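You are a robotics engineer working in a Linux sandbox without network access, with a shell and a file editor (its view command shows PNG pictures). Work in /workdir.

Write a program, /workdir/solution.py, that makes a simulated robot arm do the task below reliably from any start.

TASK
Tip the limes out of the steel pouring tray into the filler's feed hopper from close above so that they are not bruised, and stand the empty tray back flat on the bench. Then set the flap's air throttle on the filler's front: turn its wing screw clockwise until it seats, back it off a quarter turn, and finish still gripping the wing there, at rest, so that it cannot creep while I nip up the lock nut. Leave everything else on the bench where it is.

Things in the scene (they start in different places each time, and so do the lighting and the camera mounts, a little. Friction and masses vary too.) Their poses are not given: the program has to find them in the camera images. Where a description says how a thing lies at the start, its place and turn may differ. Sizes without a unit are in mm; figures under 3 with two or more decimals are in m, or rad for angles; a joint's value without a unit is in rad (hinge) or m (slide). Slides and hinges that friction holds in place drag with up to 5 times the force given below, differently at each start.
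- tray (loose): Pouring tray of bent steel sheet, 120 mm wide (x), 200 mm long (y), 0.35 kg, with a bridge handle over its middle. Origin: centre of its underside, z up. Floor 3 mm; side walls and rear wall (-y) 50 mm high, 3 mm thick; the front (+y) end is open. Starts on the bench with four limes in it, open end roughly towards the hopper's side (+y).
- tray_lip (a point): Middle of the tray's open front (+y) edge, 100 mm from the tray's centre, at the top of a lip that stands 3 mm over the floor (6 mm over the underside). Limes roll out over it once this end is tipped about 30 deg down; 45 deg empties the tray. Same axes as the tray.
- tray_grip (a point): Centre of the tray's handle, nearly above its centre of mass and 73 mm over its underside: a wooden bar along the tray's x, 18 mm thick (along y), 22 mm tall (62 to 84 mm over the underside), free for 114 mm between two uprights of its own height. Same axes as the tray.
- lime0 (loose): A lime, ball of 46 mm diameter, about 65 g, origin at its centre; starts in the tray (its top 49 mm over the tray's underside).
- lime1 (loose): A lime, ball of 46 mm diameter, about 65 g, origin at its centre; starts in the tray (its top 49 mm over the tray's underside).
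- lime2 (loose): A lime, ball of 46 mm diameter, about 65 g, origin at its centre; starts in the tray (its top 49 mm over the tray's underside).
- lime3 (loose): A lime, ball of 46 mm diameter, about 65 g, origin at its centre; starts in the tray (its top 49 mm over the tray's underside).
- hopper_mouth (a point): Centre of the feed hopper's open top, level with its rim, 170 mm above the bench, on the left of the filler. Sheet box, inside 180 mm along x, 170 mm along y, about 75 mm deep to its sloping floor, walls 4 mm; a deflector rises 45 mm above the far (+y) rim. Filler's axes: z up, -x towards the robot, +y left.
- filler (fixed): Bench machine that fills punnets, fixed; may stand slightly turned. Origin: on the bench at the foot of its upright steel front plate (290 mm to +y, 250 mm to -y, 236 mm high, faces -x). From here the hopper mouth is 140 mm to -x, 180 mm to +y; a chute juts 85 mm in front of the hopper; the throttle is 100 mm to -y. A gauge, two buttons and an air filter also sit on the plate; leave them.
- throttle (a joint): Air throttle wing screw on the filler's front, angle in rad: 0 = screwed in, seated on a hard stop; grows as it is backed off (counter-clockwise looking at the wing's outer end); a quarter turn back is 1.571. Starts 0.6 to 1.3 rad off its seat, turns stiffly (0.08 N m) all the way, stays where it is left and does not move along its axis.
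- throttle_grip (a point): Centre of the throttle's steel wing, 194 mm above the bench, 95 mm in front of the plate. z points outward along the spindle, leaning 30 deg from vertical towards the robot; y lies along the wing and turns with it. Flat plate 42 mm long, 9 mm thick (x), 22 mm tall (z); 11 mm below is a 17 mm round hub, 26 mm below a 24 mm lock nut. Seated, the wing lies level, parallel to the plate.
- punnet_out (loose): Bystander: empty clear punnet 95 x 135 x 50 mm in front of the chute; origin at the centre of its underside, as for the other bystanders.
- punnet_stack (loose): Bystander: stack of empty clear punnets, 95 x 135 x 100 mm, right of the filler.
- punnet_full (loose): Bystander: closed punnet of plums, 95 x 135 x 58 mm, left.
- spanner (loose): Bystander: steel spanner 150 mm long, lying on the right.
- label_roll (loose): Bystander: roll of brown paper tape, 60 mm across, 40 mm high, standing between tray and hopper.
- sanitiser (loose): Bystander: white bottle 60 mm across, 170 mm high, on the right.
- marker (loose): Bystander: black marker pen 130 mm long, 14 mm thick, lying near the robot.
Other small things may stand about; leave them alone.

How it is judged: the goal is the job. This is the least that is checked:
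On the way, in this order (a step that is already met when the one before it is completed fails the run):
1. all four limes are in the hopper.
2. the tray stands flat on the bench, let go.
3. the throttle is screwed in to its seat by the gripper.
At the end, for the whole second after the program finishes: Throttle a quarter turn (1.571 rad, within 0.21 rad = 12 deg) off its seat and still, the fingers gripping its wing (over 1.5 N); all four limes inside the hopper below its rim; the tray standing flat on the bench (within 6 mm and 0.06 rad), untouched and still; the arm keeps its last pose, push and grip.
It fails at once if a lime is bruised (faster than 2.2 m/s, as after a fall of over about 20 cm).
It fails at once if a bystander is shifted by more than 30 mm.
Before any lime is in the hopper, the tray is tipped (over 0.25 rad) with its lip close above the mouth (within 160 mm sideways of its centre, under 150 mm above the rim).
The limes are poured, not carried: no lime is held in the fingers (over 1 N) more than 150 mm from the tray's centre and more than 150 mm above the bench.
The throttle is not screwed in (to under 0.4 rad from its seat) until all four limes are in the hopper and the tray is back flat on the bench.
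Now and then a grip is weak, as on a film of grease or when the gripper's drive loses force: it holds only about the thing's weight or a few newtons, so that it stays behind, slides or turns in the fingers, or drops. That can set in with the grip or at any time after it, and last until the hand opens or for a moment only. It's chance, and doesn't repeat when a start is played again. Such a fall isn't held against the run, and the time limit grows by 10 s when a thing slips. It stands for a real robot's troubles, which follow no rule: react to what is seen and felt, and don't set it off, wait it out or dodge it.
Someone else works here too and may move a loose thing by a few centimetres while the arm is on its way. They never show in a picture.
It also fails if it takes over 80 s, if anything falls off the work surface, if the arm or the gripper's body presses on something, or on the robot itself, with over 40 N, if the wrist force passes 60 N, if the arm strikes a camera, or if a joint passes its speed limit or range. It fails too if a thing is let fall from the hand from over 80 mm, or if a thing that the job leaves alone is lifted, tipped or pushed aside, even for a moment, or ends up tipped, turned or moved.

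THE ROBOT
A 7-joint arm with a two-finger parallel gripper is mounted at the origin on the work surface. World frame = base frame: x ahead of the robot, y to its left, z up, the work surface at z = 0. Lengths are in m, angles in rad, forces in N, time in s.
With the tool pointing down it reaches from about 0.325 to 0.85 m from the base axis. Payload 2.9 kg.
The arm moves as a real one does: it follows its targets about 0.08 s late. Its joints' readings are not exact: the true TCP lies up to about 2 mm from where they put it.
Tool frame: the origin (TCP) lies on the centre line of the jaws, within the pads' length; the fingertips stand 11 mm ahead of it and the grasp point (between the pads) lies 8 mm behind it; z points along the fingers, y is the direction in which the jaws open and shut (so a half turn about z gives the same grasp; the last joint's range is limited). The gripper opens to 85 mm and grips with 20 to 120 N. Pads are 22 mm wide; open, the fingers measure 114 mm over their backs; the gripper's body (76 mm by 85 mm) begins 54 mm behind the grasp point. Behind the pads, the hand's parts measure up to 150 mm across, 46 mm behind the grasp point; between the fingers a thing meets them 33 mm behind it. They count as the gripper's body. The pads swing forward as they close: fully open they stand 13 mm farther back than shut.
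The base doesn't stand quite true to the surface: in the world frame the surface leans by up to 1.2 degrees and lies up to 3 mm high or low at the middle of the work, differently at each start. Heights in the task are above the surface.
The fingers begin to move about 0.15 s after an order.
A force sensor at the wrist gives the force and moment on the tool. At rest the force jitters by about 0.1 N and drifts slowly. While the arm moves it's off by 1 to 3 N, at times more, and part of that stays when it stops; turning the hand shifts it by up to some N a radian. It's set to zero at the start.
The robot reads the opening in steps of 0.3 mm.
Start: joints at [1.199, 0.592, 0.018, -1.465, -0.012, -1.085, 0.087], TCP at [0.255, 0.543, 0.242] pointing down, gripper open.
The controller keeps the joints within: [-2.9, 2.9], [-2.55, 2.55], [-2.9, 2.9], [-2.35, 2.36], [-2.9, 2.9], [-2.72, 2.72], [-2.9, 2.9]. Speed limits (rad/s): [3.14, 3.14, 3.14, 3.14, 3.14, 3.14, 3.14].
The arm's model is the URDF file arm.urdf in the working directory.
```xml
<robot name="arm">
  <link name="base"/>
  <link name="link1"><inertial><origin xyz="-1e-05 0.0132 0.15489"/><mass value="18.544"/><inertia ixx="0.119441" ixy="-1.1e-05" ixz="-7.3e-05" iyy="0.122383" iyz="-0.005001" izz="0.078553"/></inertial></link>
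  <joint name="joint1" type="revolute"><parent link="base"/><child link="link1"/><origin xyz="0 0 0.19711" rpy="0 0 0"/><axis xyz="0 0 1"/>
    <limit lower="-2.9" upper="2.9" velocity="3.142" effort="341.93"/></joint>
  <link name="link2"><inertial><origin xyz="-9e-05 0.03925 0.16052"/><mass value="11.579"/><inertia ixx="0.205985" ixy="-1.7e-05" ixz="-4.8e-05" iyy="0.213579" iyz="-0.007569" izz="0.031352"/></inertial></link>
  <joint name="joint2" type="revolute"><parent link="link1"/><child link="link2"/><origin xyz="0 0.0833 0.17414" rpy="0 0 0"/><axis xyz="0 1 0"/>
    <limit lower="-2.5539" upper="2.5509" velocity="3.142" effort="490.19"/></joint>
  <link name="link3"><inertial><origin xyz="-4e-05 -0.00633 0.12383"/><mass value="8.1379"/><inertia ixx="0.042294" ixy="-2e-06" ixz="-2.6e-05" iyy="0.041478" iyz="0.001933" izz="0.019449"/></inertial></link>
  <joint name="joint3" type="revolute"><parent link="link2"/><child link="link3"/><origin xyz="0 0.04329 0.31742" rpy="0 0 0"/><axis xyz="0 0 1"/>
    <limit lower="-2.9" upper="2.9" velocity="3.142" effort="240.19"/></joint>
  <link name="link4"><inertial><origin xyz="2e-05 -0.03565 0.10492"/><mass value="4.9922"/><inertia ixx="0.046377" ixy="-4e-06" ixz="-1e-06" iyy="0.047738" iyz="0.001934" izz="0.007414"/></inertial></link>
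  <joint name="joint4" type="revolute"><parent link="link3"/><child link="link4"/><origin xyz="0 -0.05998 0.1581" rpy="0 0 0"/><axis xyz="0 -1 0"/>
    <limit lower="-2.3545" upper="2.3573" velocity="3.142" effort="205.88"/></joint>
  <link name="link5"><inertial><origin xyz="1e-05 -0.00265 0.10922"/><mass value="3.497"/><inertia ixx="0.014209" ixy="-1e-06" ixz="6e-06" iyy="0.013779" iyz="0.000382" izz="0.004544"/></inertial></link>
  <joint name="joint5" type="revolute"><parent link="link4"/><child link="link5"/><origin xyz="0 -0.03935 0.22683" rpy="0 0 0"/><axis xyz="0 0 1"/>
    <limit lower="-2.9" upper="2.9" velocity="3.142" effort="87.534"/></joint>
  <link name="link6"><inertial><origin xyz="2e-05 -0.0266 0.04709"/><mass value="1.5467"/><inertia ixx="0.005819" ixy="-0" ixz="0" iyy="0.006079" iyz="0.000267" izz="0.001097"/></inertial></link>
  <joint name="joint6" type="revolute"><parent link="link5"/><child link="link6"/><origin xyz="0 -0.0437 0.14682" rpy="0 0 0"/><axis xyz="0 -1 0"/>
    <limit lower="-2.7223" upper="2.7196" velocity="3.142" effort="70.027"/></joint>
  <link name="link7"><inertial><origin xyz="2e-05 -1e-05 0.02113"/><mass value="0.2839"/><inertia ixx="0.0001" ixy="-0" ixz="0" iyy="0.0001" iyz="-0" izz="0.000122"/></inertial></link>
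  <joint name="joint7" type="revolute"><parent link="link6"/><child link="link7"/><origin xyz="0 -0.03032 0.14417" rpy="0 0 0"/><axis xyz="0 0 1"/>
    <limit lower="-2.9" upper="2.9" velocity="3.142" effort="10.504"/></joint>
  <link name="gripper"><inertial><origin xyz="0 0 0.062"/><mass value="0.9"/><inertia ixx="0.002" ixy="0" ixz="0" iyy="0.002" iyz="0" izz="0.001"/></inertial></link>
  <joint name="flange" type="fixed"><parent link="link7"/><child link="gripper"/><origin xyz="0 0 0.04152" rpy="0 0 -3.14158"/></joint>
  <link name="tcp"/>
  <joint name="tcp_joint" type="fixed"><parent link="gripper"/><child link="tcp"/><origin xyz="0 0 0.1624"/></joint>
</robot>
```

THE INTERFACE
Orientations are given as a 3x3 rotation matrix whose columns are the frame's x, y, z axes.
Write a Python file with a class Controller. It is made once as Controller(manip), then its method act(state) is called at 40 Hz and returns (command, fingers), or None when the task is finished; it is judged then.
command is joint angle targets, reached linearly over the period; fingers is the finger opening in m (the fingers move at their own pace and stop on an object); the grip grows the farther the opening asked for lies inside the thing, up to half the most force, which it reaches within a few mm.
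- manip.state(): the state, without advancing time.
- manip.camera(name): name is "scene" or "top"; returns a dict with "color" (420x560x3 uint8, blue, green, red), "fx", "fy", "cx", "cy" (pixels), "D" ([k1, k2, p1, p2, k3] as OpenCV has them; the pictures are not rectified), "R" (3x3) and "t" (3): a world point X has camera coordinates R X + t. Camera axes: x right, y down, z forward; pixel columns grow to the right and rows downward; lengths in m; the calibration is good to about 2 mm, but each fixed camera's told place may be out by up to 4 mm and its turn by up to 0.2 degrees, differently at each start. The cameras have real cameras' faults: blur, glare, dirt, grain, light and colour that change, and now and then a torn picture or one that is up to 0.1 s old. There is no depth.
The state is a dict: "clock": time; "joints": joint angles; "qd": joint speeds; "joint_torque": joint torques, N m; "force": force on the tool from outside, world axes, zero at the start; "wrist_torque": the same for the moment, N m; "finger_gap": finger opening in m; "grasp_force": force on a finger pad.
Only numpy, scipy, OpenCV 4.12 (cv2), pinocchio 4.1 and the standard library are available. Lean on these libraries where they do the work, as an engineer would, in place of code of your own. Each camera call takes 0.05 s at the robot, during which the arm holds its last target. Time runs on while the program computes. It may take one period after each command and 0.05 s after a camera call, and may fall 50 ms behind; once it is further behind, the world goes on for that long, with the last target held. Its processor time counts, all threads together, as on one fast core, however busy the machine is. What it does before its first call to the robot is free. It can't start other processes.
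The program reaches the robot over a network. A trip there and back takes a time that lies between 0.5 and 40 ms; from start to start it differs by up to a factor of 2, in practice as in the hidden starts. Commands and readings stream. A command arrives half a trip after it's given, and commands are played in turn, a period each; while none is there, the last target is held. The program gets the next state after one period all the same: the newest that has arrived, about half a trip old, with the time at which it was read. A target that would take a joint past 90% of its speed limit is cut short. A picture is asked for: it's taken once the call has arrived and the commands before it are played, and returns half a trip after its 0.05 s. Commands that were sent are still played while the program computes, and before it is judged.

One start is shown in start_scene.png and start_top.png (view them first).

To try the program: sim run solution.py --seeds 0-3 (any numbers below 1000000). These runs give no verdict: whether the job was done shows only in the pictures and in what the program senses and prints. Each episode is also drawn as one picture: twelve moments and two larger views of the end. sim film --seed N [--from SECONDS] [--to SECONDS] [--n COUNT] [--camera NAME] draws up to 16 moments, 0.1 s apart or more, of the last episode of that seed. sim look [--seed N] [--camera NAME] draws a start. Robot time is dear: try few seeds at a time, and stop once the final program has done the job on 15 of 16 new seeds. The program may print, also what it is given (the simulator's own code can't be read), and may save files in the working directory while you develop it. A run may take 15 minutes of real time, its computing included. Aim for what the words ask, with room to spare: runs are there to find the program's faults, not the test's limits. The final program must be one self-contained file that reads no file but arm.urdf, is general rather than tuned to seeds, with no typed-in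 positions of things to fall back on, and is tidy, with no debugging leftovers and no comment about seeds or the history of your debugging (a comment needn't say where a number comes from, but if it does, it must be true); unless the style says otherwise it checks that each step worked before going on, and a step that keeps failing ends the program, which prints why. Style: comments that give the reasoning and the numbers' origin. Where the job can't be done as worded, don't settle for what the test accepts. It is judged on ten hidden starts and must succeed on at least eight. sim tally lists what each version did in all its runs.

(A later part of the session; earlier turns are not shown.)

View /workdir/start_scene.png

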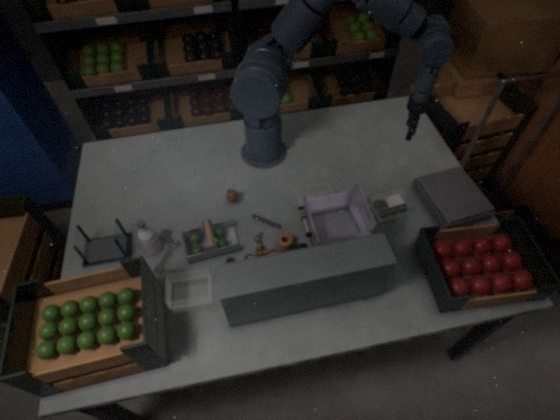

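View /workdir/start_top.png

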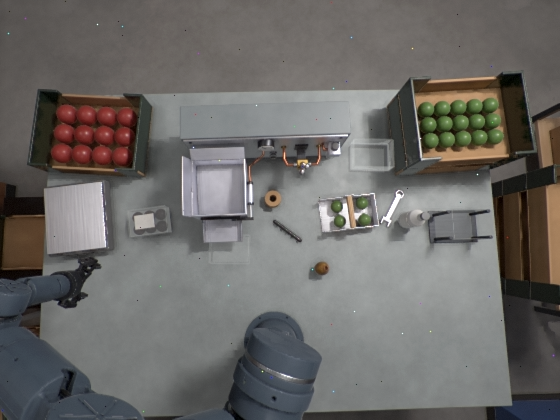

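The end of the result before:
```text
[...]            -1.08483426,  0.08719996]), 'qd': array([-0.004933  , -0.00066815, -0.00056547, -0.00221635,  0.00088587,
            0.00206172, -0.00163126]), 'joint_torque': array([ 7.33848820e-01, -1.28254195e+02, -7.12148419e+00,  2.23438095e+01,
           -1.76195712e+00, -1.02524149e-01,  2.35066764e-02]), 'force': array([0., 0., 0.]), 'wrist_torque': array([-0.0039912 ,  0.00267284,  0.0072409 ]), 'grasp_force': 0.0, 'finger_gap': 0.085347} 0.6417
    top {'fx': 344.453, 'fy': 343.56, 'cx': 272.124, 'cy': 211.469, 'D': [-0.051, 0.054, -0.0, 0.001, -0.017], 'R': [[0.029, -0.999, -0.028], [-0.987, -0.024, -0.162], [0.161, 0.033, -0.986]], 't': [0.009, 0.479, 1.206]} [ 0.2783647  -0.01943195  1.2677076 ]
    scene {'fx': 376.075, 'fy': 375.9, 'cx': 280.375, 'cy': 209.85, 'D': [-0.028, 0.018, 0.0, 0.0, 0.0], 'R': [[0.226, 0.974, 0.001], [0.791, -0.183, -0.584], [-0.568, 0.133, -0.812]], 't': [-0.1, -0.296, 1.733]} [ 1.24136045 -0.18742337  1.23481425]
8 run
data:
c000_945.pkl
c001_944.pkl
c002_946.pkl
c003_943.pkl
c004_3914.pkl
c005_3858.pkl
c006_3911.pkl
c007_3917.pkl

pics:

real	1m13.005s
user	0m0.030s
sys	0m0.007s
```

```bash
cd /workdir; cd data; mv c003_943.pkl s0.pkl; mv c002_946.pkl s1.pkl; mv c001_944.pkl s2.pkl; mv c000_945.pkl s3.pkl; mv c005_3858.pkl s4.pkl; mv c006_3911.pkl s5.pkl; mv c004_3914.pkl s6.pkl; mv c007_3917.pkl s7.pkl; cd ..; ls . pics; cat > /tmp/v.py <<'E'
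import pickle,cv2,numpy as np
for n,sl in (('top',np.s_[80:300,140:460]),('scene',np.s_[140:360,120:440])):
    ims=[]
    for s in range(8):
        fr,_=pickle.load(open(f'data/s{s}.pkl','rb'))
        im=np.median([f['color'] for f in fr[n]],axis=0).astype(np.uint8)
        ims.append(cv2.resize(im[sl],None,fx=2.5,fy=2.5,interpolation=cv2.INTER_CUBIC))
    cv2.imwrite(f'/tmp/{n}.png',np.vstack([np.hstack(ims[i:i+2]) for i in range(0,8,2)]))
E
python3 /tmp/v.py
```

View /tmp/top.png

View /tmp/scene.png

```text
.:
arm.urdf
cap.py
data
pics
start_scene.png
start_top.png

pics:
```

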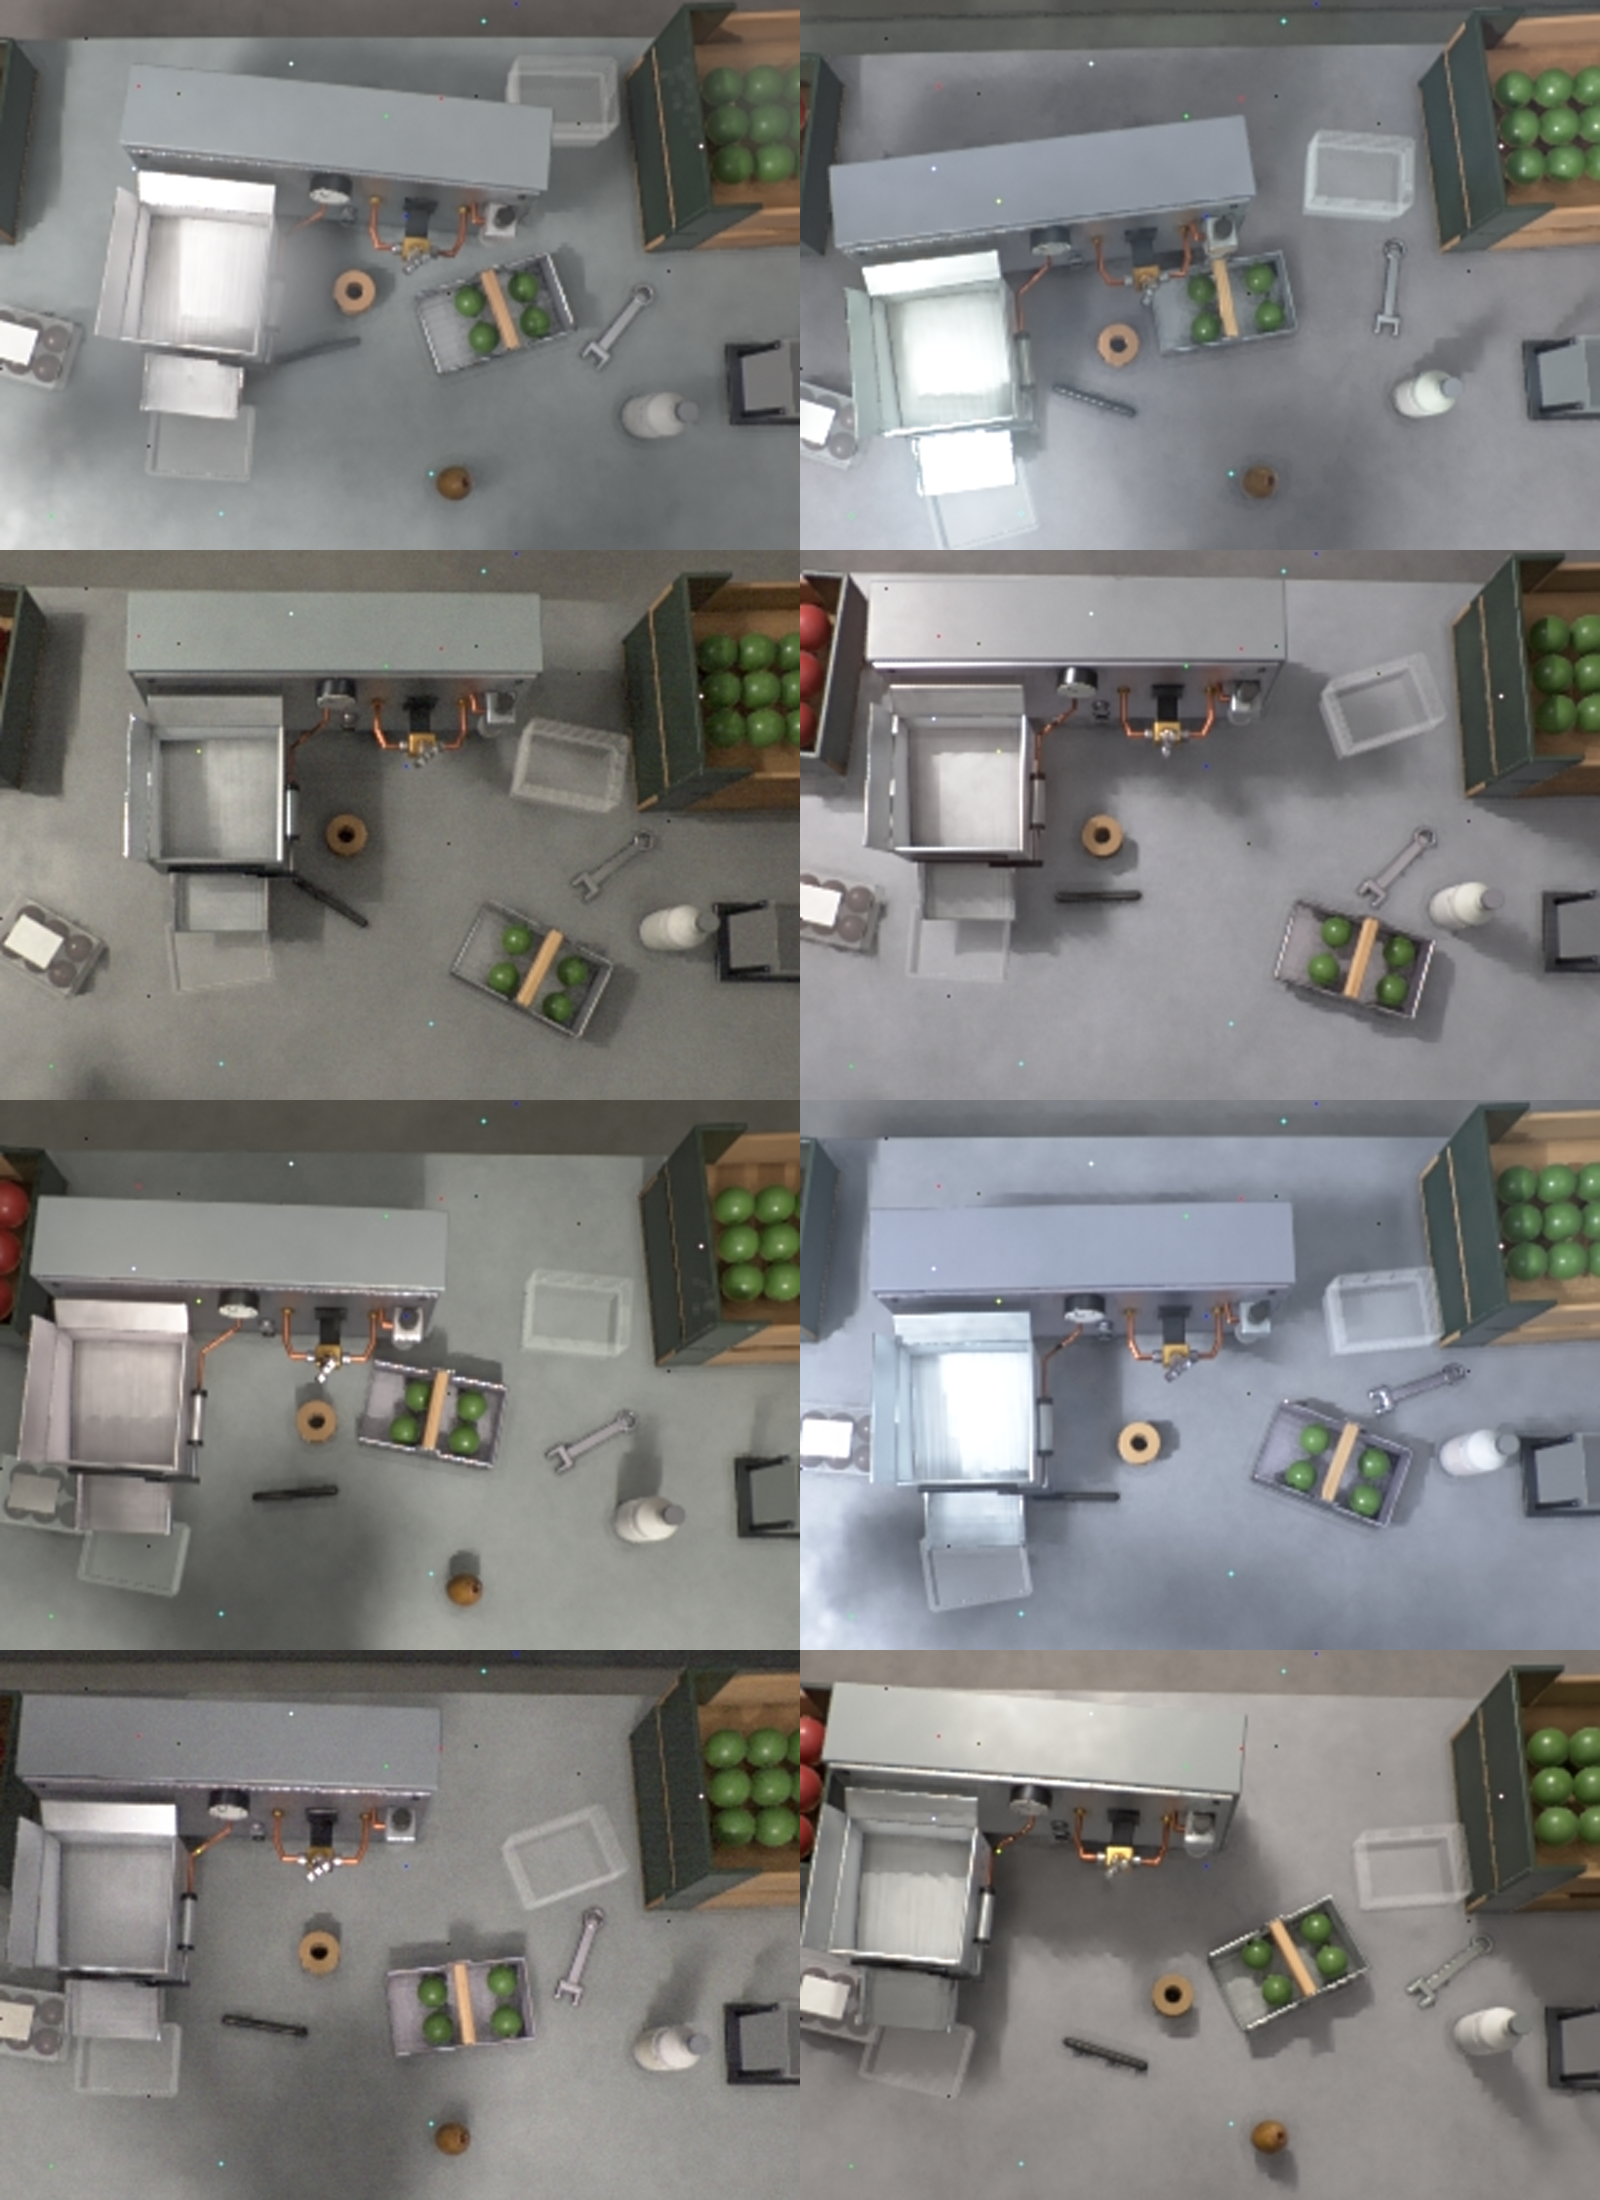

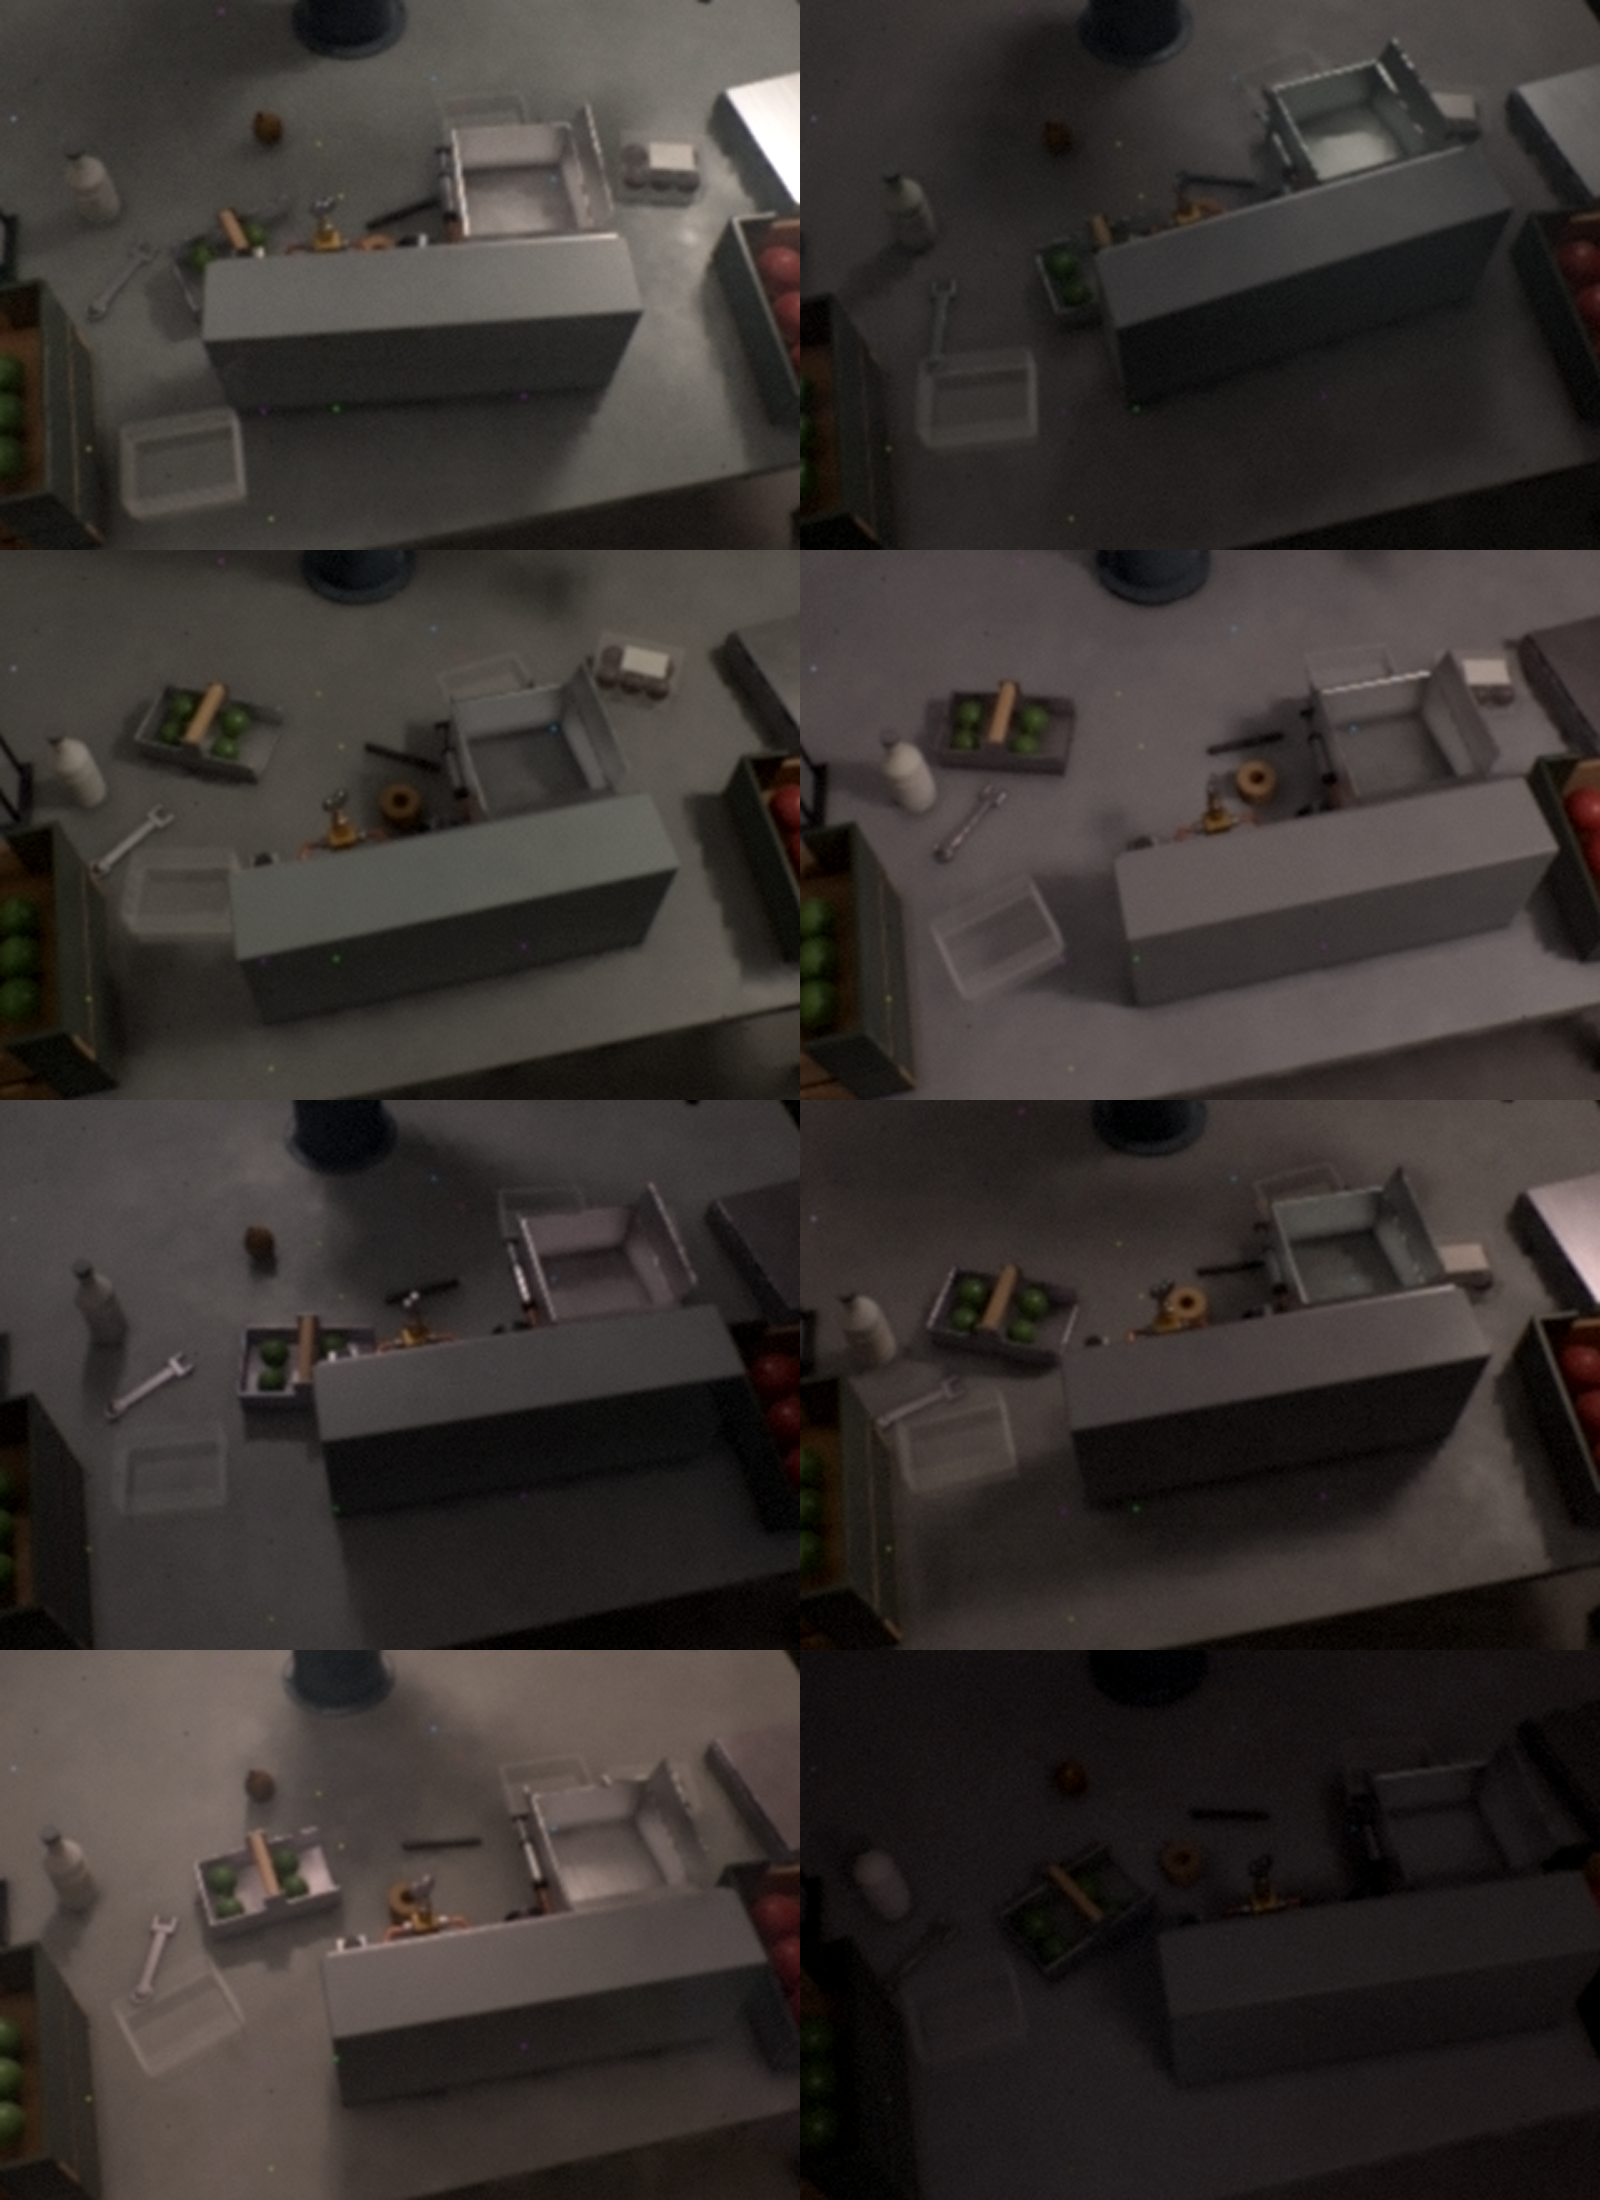

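```bash
cd /workdir; mkdir -p dev; cat > dev/u.py <<'E'
import pickle,cv2,numpy as np
def load(s,n):
    fr,_=pickle.load(open(f'/workdir/data/s{s}.pkl','rb'))
    c=dict(fr[n][0]); c['color']=np.median([f['color'] for f in fr[n]],axis=0).astype(np.float32); return c
def proj(c,X):
    X=np.asarray(X,float); sh=X.shape[:-1]
    P=X.reshape(-1,3)@np.array(c['R']).T+c['t']; x=P[:,0]/P[:,2]; y=P[:,1]/P[:,2]
    k1,k2,p1,p2,k3=c['D']; r=x*x+y*y; d=1+r*(k1+r*(k2+r*k3))
    u=x*d+2*p1*x*y+p2*(r+2*x*x); v=y*d+p1*(r+2*y*y)+2*p2*x*y
    return np.stack([u*c['fx']+c['cx'],v*c['fy']+c['cy']],-1).reshape(*sh,2)
def ortho(c,z,xr,yr,res,pose=(0,0,0),grid=0.05):
    xs=np.arange(xr[1],xr[0],-res); ys=np.arange(yr[1],yr[0],-res)
    X,Y=np.meshgrid(xs,ys,indexing='ij'); co,si=np.cos(pose[2]),np.sin(pose[2])
    uv=proj(c,np.stack([pose[0]+co*X-si*Y,pose[1]+si*X+co*Y,X*0+z],-1)).astype(np.float32)
    im=cv2.remap(c['color'],uv[...,0],uv[...,1],cv2.INTER_CUBIC)
    im=np.clip(im*120/np.median(im),0,255).astype(np.uint8)
    if grid:
        for x in np.arange(np.ceil(xr[0]/grid),xr[1]/grid)*grid:
            r=int(round((xr[1]-x)/res)); im[r:r+1,::6]=(0,255,255); cv2.putText(im,'%.0f'%(x*1000),(0,r),0,.4,(0,0,255))
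        for y in np.arange(np.ceil(yr[0]/grid),yr[1]/grid)*grid:
            r=int(round((yr[1]-y)/res)); im[::6,r:r+1]=(0,255,255); cv2.putText(im,'%.0f'%(y*1000),(r,12),0,.4,(0,0,255))
    return im
E
cd dev; python3 -c "
from u import *
cv2.imwrite('/tmp/a.png',np.vstack([ortho(load(3,n),.236,(.4,.9),(-.35,.4),.0006) for n in ('top','scene')]))
cv2.imwrite('/tmp/b.png',np.vstack([ortho(load(3,n),.17,(.4,.9),(-.35,.4),.0006) for n in ('top','scene')]))
"
```

View /tmp/a.png

View /tmp/b.png

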